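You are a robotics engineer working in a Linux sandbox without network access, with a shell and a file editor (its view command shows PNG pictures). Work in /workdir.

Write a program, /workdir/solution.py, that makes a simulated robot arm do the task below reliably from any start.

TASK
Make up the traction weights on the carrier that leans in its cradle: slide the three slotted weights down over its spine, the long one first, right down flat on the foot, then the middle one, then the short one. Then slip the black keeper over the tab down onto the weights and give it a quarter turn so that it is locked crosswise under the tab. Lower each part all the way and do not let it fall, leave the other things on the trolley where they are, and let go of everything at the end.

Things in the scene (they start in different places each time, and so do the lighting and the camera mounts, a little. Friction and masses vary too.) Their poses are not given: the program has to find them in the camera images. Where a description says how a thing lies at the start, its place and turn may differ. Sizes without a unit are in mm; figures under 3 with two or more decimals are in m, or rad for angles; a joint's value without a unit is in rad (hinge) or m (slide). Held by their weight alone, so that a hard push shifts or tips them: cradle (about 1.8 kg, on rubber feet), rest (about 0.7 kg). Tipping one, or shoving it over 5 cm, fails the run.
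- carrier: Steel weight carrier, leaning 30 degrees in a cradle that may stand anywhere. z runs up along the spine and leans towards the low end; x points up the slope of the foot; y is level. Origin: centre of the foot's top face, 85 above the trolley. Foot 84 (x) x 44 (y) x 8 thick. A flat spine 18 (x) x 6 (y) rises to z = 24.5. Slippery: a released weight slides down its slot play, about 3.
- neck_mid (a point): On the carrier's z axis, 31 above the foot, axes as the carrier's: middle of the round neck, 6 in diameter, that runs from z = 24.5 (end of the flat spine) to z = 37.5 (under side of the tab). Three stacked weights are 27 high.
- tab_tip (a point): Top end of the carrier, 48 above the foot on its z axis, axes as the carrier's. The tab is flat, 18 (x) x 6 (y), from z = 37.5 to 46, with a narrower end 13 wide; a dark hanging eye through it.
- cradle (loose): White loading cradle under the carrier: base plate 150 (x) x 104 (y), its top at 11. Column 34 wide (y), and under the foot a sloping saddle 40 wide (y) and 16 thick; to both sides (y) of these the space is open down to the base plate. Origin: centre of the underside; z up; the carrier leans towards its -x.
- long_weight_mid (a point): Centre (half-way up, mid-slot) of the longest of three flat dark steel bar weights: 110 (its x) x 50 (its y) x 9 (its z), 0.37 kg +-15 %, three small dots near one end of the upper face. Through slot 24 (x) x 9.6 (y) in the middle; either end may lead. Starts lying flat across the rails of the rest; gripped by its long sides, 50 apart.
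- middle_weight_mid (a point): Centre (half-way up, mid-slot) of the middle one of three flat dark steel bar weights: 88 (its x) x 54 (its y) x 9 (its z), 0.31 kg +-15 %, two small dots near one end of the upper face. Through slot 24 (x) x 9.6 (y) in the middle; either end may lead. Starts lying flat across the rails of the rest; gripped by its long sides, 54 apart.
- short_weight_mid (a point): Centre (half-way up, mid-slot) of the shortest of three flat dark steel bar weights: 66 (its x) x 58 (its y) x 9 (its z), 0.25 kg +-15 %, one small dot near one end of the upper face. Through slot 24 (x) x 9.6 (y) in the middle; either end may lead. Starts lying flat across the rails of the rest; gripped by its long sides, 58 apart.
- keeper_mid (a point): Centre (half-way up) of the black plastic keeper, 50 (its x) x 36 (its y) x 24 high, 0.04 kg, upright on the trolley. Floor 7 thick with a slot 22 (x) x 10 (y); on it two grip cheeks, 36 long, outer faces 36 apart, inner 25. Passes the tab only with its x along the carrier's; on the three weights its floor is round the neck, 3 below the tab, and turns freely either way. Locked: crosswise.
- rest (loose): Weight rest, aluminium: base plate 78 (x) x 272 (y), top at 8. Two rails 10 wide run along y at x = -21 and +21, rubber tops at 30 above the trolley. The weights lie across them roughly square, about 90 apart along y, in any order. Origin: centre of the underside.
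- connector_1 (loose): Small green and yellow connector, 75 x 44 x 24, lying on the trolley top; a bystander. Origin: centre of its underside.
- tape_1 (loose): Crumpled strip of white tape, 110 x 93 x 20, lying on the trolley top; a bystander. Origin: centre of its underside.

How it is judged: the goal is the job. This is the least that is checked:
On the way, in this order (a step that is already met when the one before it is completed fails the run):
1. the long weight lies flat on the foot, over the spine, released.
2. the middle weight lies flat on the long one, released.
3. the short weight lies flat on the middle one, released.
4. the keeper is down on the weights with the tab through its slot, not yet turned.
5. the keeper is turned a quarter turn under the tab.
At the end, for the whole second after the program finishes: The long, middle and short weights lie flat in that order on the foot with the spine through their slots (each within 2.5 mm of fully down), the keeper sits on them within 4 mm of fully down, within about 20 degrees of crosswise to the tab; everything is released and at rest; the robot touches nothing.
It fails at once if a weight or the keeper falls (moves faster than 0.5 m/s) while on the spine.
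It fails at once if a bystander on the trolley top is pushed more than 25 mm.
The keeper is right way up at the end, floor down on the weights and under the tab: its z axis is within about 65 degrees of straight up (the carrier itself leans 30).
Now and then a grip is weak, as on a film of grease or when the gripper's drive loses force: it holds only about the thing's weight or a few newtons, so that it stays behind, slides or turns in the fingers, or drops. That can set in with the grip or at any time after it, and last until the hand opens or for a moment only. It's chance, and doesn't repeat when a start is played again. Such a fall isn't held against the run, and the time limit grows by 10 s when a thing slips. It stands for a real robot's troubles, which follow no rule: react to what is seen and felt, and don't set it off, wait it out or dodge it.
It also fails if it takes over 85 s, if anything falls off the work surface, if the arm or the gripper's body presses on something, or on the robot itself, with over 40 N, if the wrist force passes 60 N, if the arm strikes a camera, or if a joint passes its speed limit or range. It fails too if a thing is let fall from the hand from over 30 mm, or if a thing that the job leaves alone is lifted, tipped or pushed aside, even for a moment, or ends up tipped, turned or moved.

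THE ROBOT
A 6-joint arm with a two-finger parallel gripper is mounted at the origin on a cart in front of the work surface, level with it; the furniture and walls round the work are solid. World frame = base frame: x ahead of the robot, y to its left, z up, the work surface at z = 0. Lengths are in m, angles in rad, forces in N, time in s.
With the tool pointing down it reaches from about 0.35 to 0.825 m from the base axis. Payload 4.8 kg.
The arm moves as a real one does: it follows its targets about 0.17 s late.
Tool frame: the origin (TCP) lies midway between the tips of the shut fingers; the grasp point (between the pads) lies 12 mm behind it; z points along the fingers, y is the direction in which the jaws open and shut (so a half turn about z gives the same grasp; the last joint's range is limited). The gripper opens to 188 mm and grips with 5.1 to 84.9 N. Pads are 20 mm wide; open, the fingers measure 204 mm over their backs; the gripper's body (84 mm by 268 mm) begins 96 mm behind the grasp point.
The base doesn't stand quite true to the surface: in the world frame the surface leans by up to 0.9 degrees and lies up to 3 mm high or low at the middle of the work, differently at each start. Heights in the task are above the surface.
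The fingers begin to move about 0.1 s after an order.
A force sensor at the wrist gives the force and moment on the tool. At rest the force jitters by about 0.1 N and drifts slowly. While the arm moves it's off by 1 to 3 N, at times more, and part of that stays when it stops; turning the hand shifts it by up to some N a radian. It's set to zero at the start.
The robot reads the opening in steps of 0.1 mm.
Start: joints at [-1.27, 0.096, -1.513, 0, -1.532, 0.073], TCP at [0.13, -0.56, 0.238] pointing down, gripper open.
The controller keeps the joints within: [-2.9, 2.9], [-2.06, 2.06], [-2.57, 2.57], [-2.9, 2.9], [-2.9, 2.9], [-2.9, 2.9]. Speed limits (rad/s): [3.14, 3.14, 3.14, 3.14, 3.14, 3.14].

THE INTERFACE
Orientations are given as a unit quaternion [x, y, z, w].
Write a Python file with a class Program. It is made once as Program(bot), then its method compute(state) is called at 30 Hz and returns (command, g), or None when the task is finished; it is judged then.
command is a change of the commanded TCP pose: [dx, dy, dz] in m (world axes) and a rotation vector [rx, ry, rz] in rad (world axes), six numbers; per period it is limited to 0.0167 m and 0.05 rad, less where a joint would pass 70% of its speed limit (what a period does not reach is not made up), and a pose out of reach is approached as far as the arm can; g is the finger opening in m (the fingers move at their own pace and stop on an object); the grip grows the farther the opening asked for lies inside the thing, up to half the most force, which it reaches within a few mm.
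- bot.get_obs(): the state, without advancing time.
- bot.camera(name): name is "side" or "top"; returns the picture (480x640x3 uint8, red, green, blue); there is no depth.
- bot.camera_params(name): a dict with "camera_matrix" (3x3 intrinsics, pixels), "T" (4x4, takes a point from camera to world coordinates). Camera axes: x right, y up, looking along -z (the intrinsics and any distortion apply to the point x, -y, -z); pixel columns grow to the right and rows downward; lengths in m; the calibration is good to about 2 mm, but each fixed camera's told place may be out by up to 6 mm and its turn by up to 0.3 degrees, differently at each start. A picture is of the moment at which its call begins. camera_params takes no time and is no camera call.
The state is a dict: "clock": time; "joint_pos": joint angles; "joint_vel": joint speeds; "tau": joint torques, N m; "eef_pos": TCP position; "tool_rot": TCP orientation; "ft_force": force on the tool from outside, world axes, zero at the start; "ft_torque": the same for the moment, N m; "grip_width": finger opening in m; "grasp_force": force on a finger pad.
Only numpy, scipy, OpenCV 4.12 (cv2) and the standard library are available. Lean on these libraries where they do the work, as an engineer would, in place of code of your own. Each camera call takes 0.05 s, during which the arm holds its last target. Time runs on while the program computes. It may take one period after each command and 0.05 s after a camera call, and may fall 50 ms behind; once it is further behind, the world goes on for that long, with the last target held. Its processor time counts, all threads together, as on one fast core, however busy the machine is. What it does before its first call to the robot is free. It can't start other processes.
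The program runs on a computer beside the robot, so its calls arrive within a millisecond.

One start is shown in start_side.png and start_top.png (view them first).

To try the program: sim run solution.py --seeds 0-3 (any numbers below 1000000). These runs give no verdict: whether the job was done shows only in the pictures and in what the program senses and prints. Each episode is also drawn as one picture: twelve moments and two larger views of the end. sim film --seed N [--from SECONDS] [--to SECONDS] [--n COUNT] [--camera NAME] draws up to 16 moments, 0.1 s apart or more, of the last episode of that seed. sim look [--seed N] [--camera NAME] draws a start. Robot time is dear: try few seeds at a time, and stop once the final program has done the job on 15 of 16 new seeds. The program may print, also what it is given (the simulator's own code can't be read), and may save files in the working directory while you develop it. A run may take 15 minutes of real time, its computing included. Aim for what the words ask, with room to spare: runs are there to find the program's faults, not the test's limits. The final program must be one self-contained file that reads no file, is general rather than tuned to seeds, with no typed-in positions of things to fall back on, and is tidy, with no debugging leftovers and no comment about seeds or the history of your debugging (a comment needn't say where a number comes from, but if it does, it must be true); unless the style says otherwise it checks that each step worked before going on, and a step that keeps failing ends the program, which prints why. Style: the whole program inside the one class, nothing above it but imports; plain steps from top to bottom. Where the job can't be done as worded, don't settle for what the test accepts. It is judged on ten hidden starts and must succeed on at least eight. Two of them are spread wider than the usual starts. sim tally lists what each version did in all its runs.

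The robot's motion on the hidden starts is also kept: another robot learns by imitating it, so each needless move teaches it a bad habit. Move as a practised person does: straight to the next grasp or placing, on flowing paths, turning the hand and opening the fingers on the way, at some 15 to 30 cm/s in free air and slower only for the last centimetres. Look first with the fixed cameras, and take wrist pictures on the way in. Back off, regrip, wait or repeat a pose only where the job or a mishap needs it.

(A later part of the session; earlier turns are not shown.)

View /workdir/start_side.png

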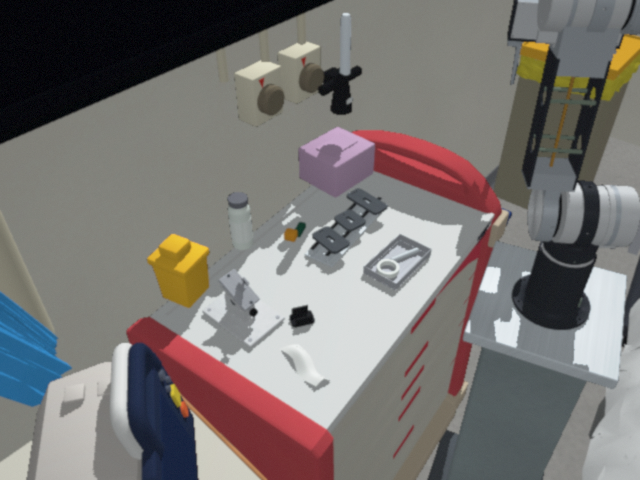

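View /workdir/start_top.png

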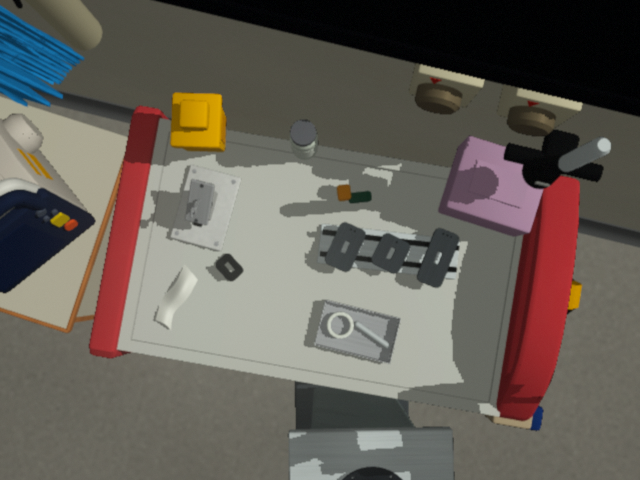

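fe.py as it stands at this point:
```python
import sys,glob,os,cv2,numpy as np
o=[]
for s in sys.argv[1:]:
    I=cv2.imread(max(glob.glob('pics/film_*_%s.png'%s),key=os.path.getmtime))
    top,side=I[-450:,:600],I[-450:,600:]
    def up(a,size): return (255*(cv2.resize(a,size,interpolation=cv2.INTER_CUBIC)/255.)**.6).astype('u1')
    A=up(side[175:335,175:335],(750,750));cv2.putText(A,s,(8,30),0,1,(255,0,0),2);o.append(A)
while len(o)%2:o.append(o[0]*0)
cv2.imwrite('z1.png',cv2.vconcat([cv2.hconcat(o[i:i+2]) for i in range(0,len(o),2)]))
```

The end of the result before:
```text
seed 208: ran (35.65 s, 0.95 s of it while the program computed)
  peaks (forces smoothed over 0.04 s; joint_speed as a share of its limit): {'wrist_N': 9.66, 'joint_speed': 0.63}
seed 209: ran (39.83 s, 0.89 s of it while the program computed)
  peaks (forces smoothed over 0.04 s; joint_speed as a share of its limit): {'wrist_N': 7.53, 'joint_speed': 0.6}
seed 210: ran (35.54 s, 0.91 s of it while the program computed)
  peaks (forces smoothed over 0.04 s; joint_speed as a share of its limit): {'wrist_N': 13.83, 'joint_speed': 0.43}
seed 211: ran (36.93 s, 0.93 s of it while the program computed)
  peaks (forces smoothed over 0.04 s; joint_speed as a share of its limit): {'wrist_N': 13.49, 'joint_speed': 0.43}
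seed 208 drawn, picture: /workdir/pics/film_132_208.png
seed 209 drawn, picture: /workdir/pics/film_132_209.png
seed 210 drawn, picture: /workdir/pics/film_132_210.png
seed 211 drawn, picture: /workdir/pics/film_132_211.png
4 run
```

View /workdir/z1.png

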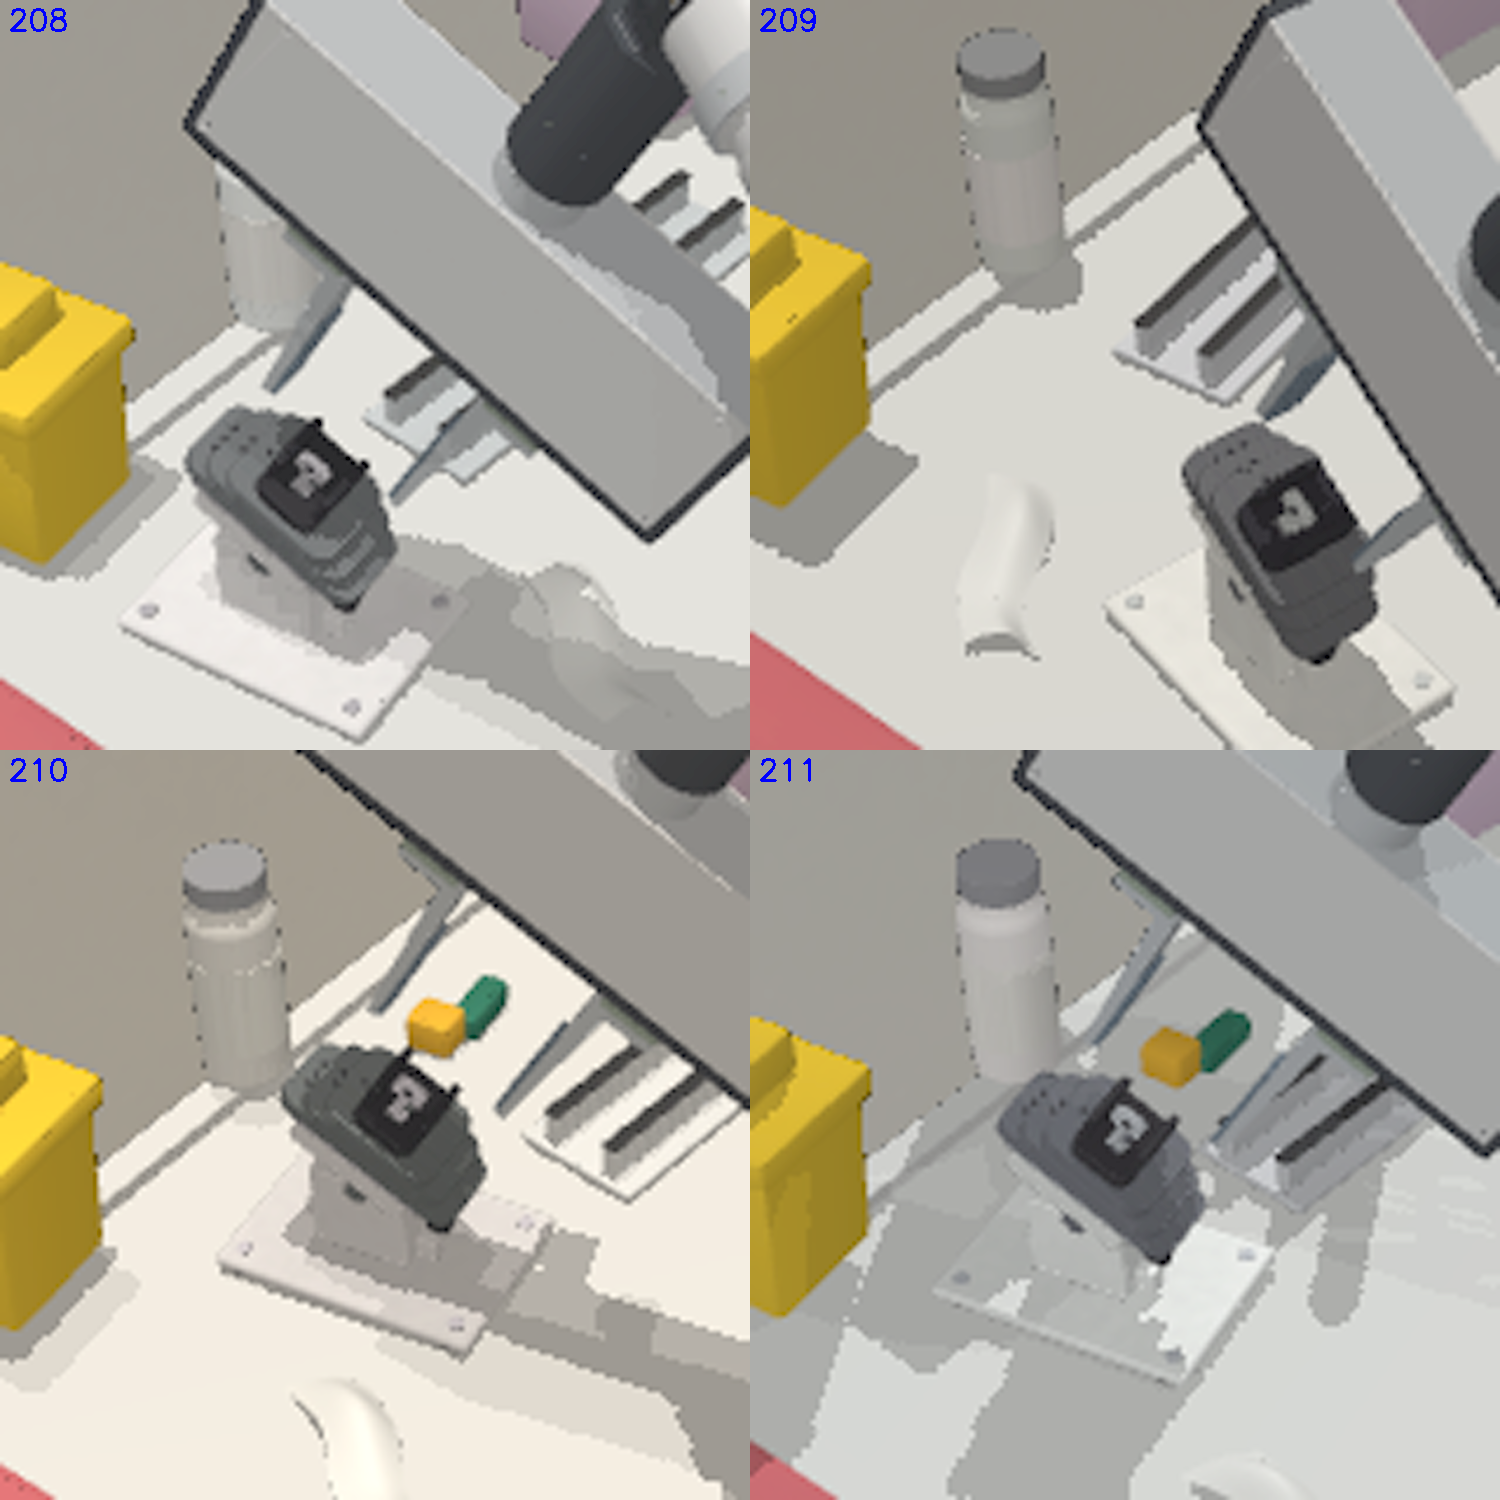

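```bash
cd /workdir && sim run solution.py --seeds 212-215 | tee -a final.log; python3 fe.py 212 213 214 215
```

View /workdir/z1.png

```text
seed 212: ran (41.67 s, 0.9 s of it while the program computed)
  peaks (forces smoothed over 0.04 s; joint_speed as a share of its limit): {'wrist_N': 15.38, 'joint_speed': 0.48}
  printed:
    middle: the grip faltered, so it was put back
    keeper: the grip faltered, so it was put back
seed 213: ran (36.47 s, 0.93 s of it while the program computed)
  peaks (forces smoothed over 0.04 s; joint_speed as a share of its limit): {'wrist_N': 10.34, 'joint_speed': 0.43}
seed 214: ran (41.64 s, 0.89 s of it while the program computed)
  peaks (forces smoothed over 0.04 s; joint_speed as a share of its limit): {'wrist_N': 15.13, 'joint_speed': 0.66}
  printed:
    long: the grip faltered, so it was put back
seed 215: ran (36.38 s, 0.97 s of it while the program computed)
  peaks (forces smoothed over 0.04 s; joint_speed as a share of its limit): {'wrist_N': 15.77, 'joint_speed': 0.43}
seed 212 drawn, picture: /workdir/pics/film_136_212.png
seed 213 drawn, picture: /workdir/pics/film_136_213.png
seed 214 drawn, picture: /workdir/pics/film_136_214.png
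seed 215 drawn, picture: /workdir/pics/film_136_215.png
4 run
```

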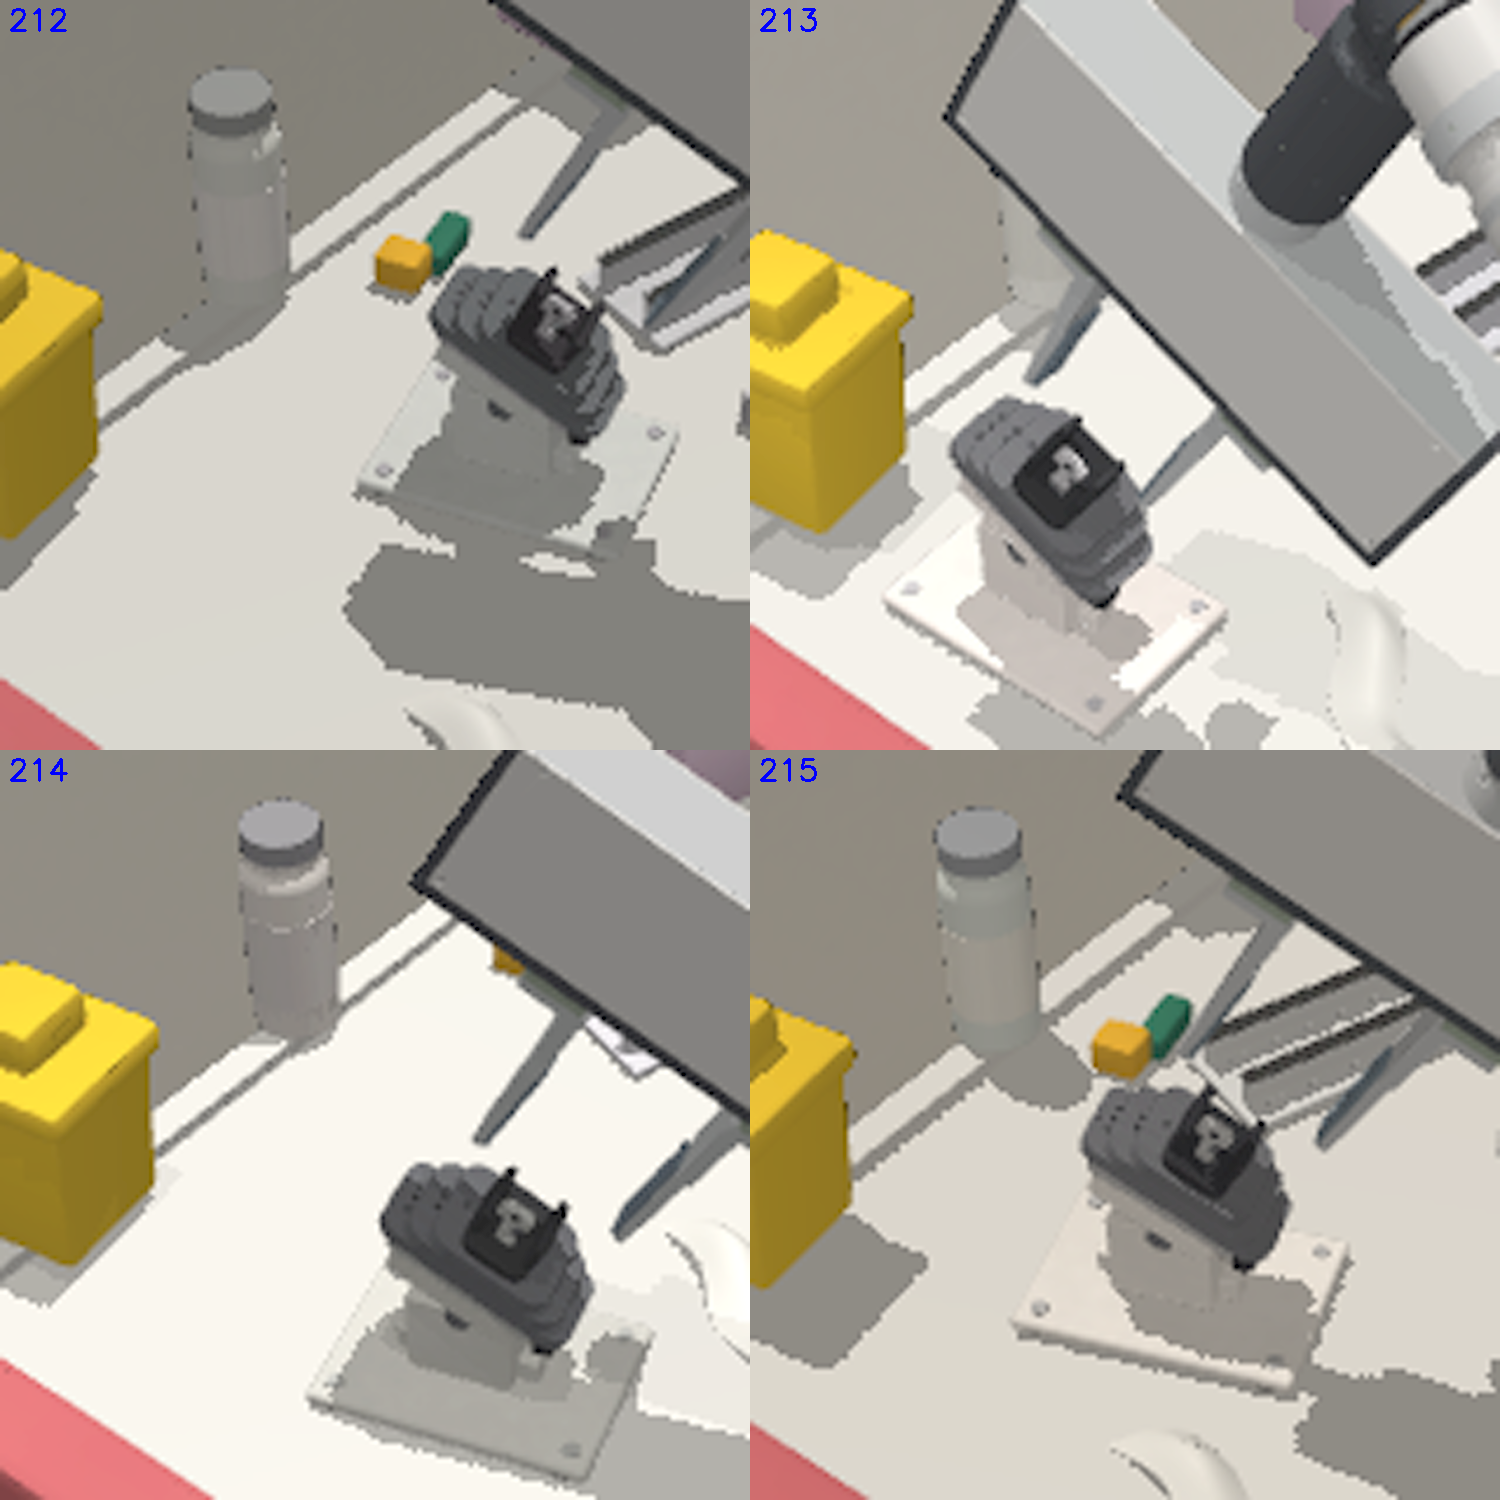

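```bash
cd /workdir && sim run solution.py --seeds 216-219 | tee -a final.log; python3 fe.py 216 217 218 219
```

View /workdir/z1.png

```text
seed 216: ran (39.93 s, 0.92 s of it while the program computed)
  peaks (forces smoothed over 0.04 s; joint_speed as a share of its limit): {'wrist_N': 11.1, 'joint_speed': 0.43}
  printed:
    keeper: the grip faltered, so it was put back
seed 217: ran (41.49 s, 0.91 s of it while the program computed)
  peaks (forces smoothed over 0.04 s; joint_speed as a share of its limit): {'wrist_N': 14.29, 'joint_speed': 0.43}
  printed:
    middle: it slipped from the fingers
seed 218: ran (38.63 s, 0.8 s of it while the program computed)
  peaks (forces smoothed over 0.04 s; joint_speed as a share of its limit): {'wrist_N': 12.9, 'joint_speed': 0.43}
seed 219: ran (38.03 s, 0.9 s of it while the program computed)
  peaks (forces smoothed over 0.04 s; joint_speed as a share of its limit): {'wrist_N': 8.82, 'joint_speed': 0.43}
seed 216 drawn, picture: /workdir/pics/film_140_216.png
seed 217 drawn, picture: /workdir/pics/film_140_217.png
seed 218 drawn, picture: /workdir/pics/film_140_218.png
seed 219 drawn, picture: /workdir/pics/film_140_219.png
4 run
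```

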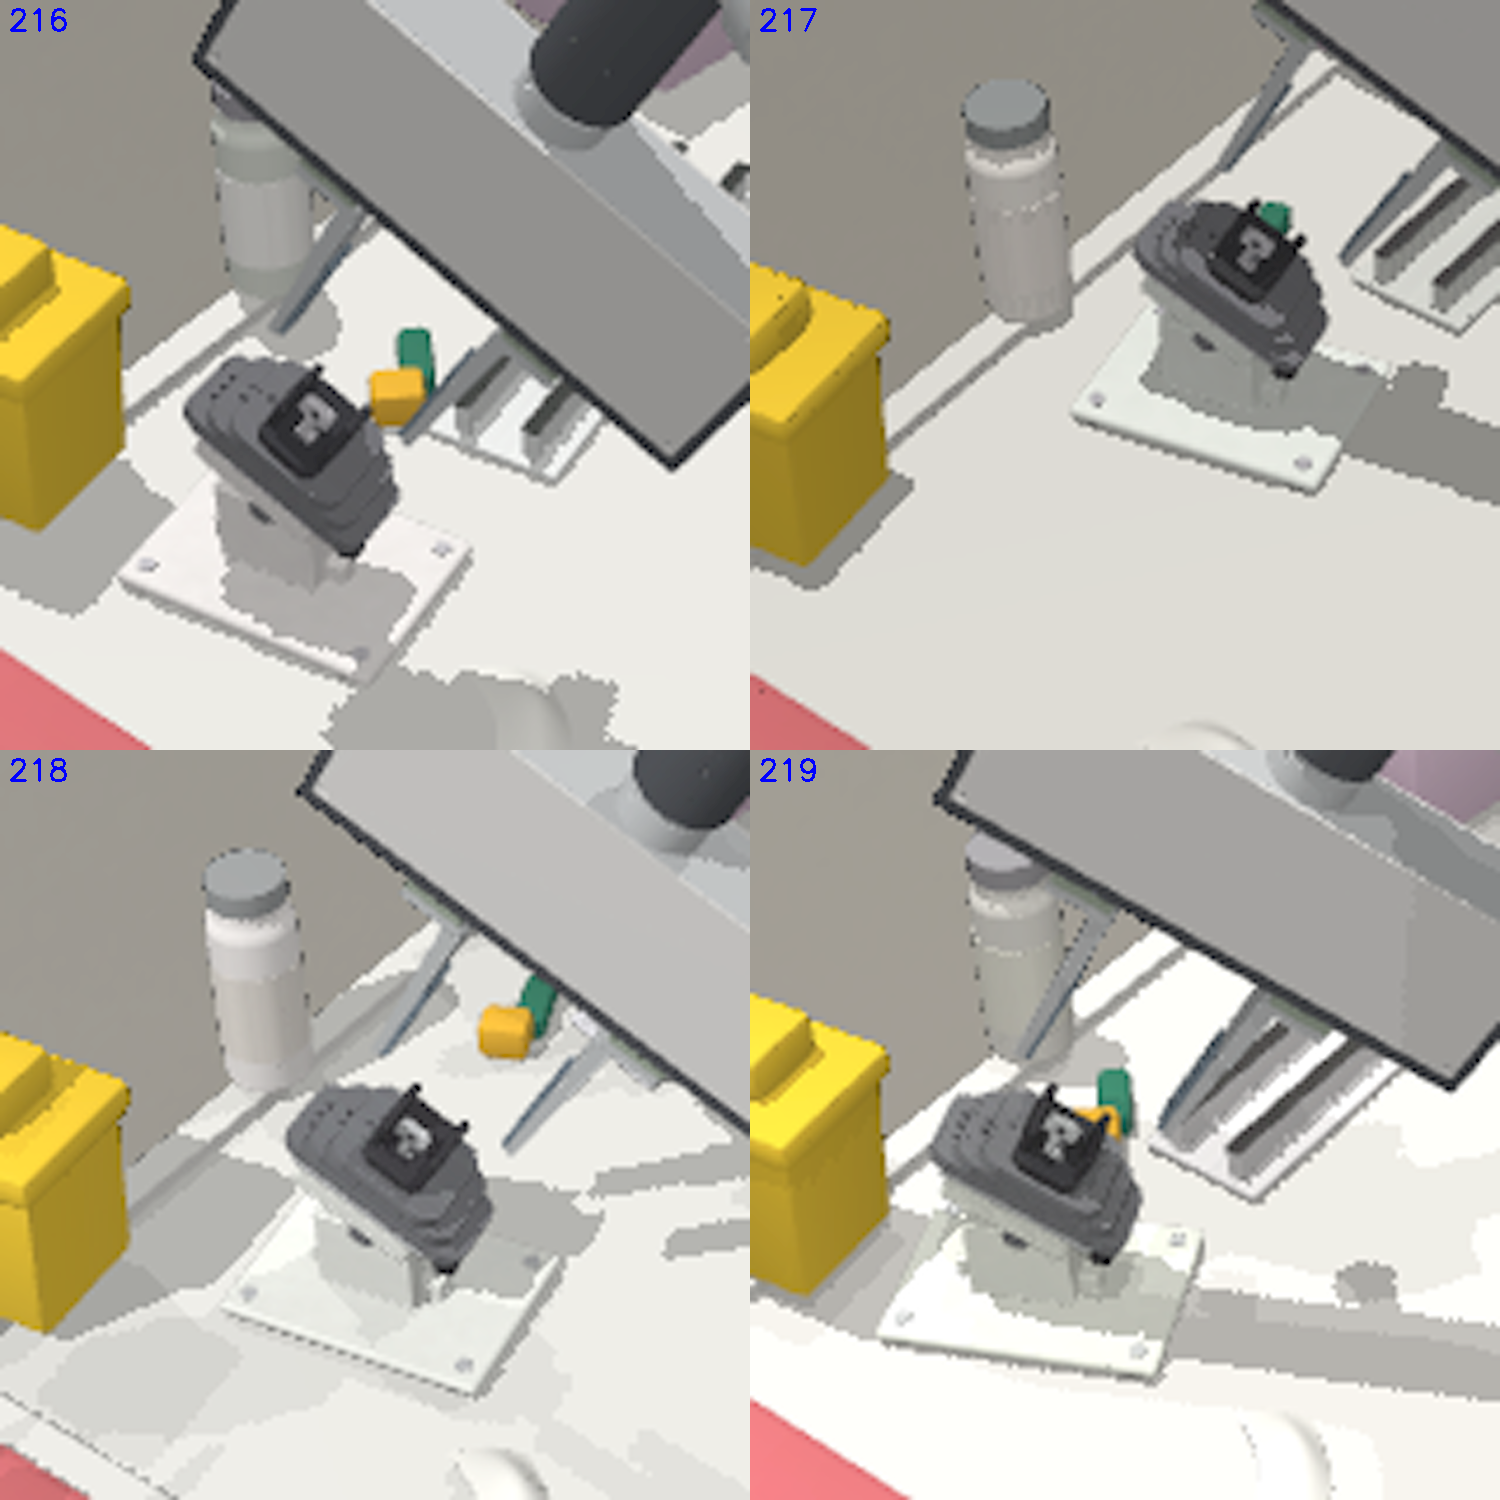

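```bash
cd /workdir && sim film --seed 217 --from 11 --to 21 --n 16 --camera side; sim run solution.py --seeds 220-223 | tee -a final.log; python3 fe.py 220 221 222 223; sim tally | tail -5
```

View /workdir/z1.png

```text
picture: /workdir/pics/part_1_217.png
seed 220: ran (46.65 s, 0.87 s of it while the program computed)
  peaks (forces smoothed over 0.04 s; joint_speed as a share of its limit): {'wrist_N': 10.06, 'joint_speed': 0.43}
  printed:
    long: the grip faltered, so it was put back
seed 221: ran (37.42 s, 0.85 s of it while the program computed)
  peaks (forces smoothed over 0.04 s; joint_speed as a share of its limit): {'wrist_N': 12.1, 'joint_speed': 0.43}
seed 222: ran (35.85 s, 0.82 s of it while the program computed)
  peaks (forces smoothed over 0.04 s; joint_speed as a share of its limit): {'wrist_N': 15.26, 'joint_speed': 0.43}
seed 223: ran (37.35 s, 0.88 s of it while the program computed)
  peaks (forces smoothed over 0.04 s; joint_speed as a share of its limit): {'wrist_N': 10.59, 'joint_speed': 0.43}
seed 220 drawn, picture: /workdir/pics/film_144_220.png
seed 221 drawn, picture: /workdir/pics/film_144_221.png
seed 222 drawn, picture: /workdir/pics/film_144_222.png
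seed 223 drawn, picture: /workdir/pics/film_144_223.png
4 run
version 9, dev.py: 4 runs, on seeds 16-19; peak wrist force 29 N, highest fall 35 mm, largest shift of a thing to be left alone 0 mm
version 10, dev.py: 8 runs, on seeds 100-107; peak wrist force 17 N, highest fall 1 mm, largest shift of a thing to be left alone 0 mm
version 11, dev.py: 2 runs, on seeds 16,19; peak wrist force 15 N, highest fall 11 mm, largest shift of a thing to be left alone 0 mm
version 12, solution.py: 8 runs, on seeds 200-207; peak wrist force 17 N, highest fall 0 mm, largest shift of a thing to be left alone 0 mm
version 13, solution.py as it stands: 16 runs, on seeds 208-223; peak wrist force 16 N, highest fall 3 mm, largest shift of a thing to be left alone 0 mm
```

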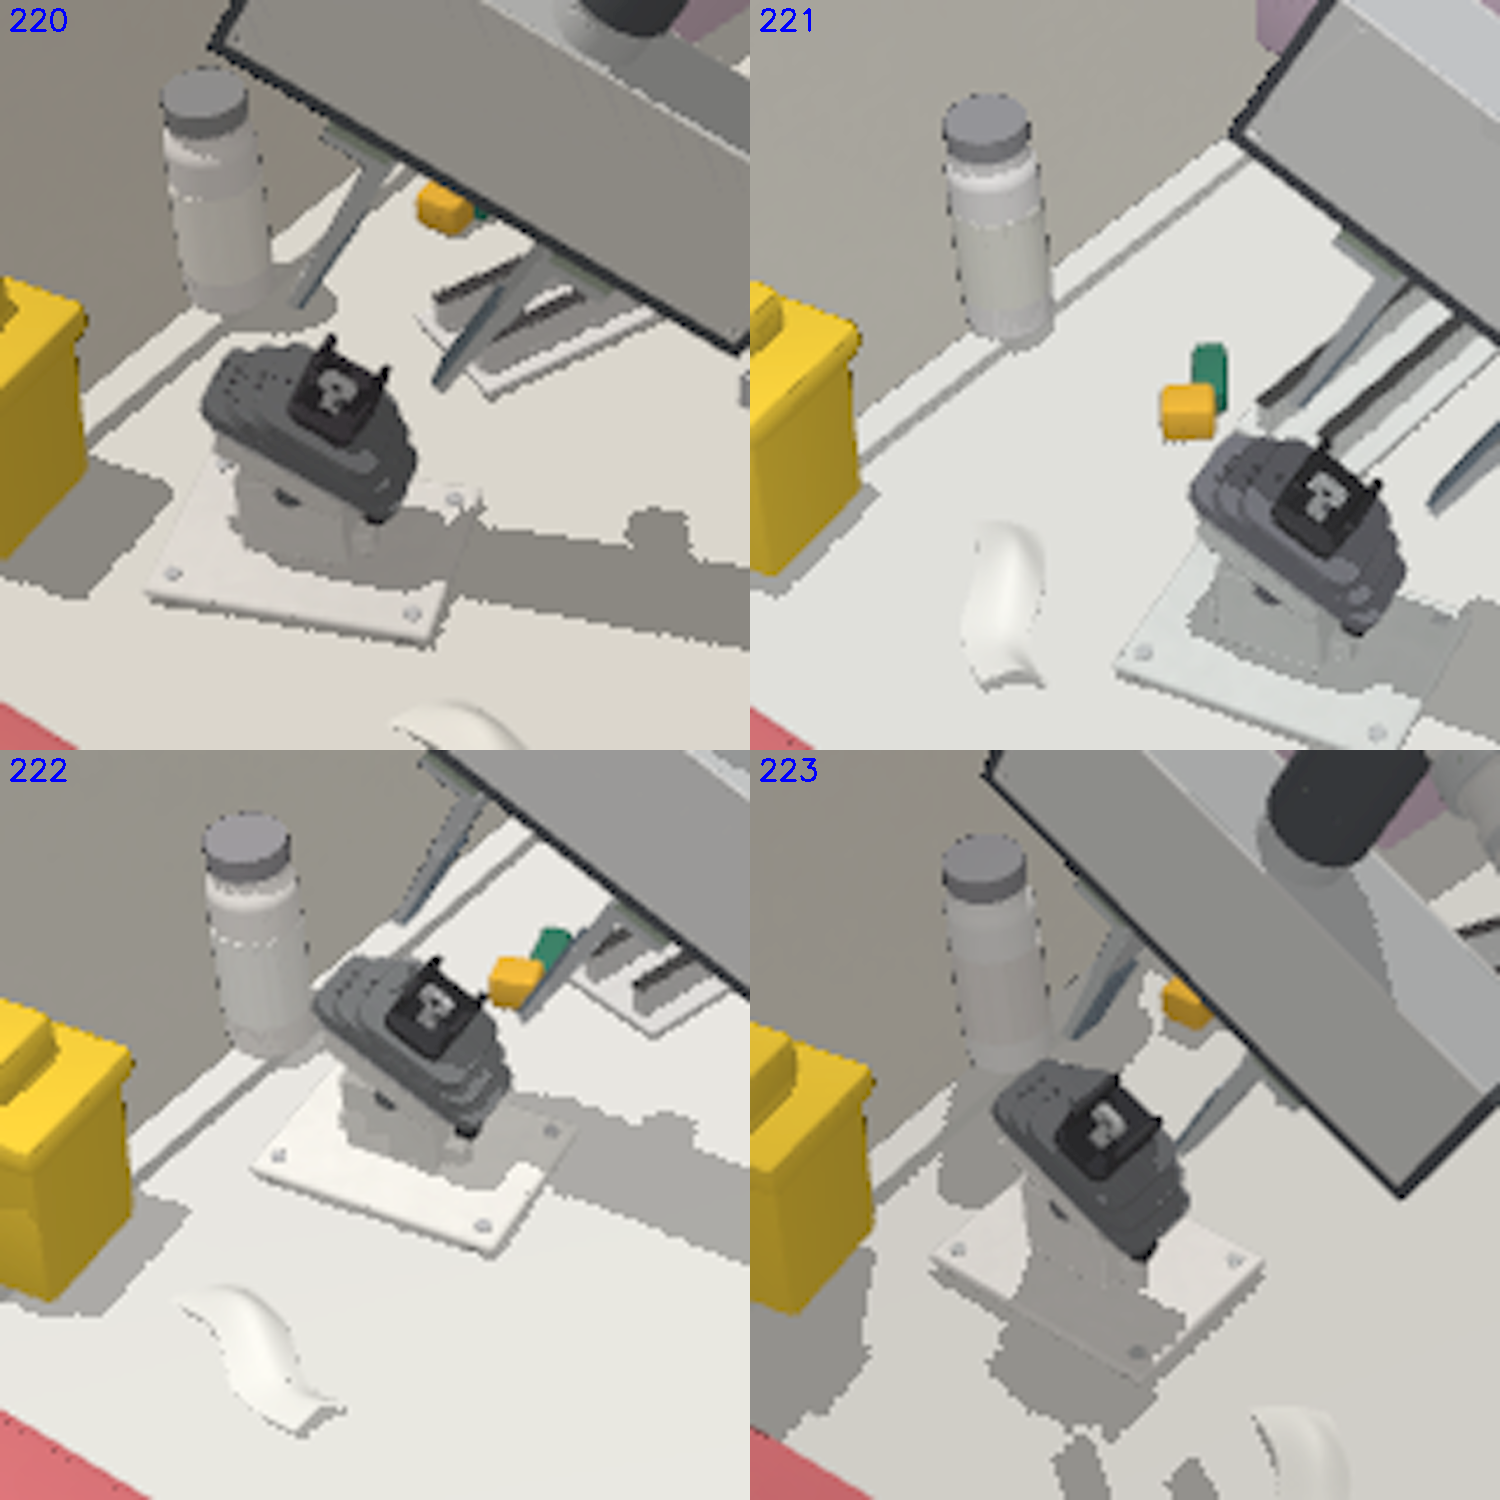

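View /workdir/pics/part_1_217.png

```bash
cd /workdir && grep -n -i -E 'print|seed|open\(|quality|pickle' solution.py; grep -n -E '^[^ ]' solution.py; wc -l solution.py
```

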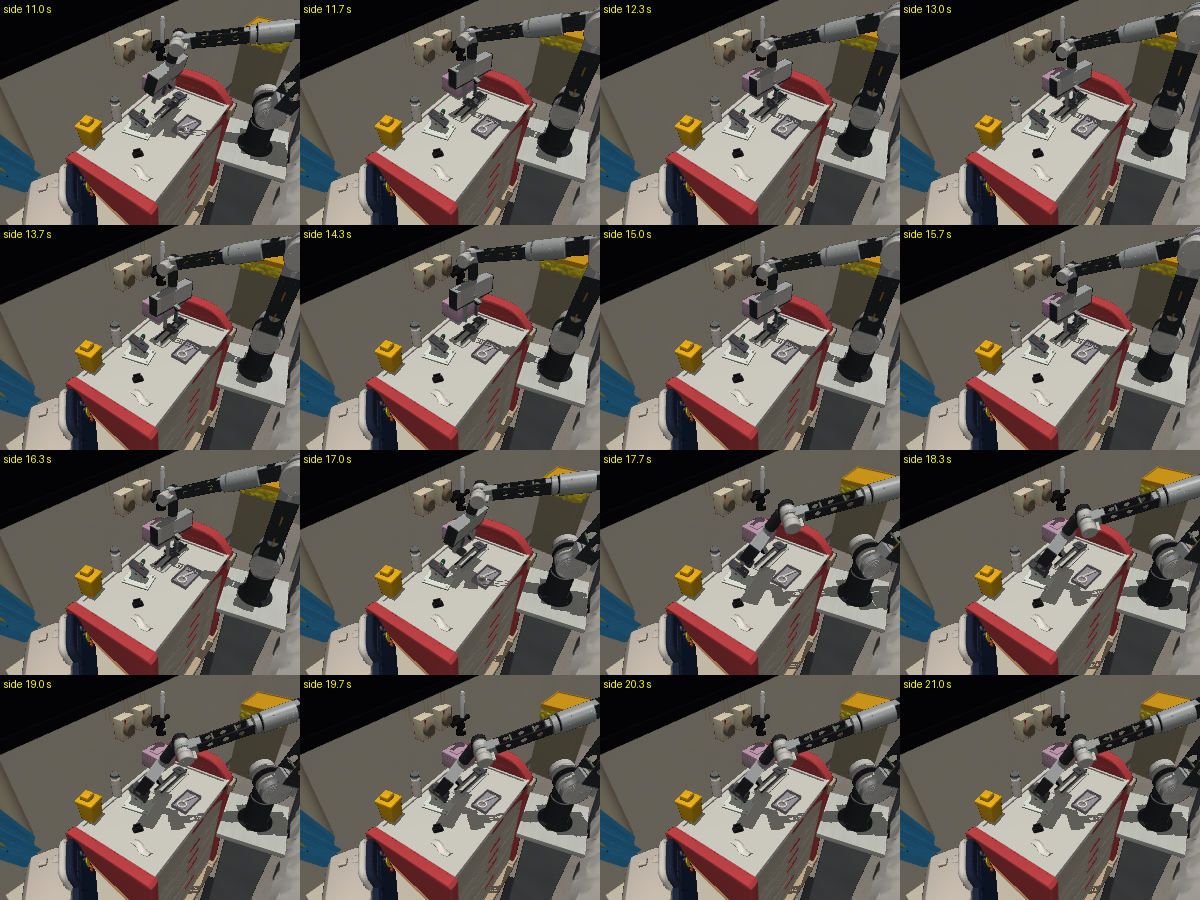

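```text
74:            print("Stopped:", reason)
94:                print(f"{name}: {trouble}")
488:        outline = np.hstack(self.footprint(name))
793:    def footprint(self, name):
808:            return np.vstack(self.prism(*self.footprint(name), -0.0045, 0.0045, 0.6))
810:        rows = self.prism(*self.footprint(name), -0.012, -0.005, 0)
1:import itertools
3:import cv2
4:import numpy as np
5:from scipy.spatial.transform import Rotation
8:class Program:
896 solution.py
```

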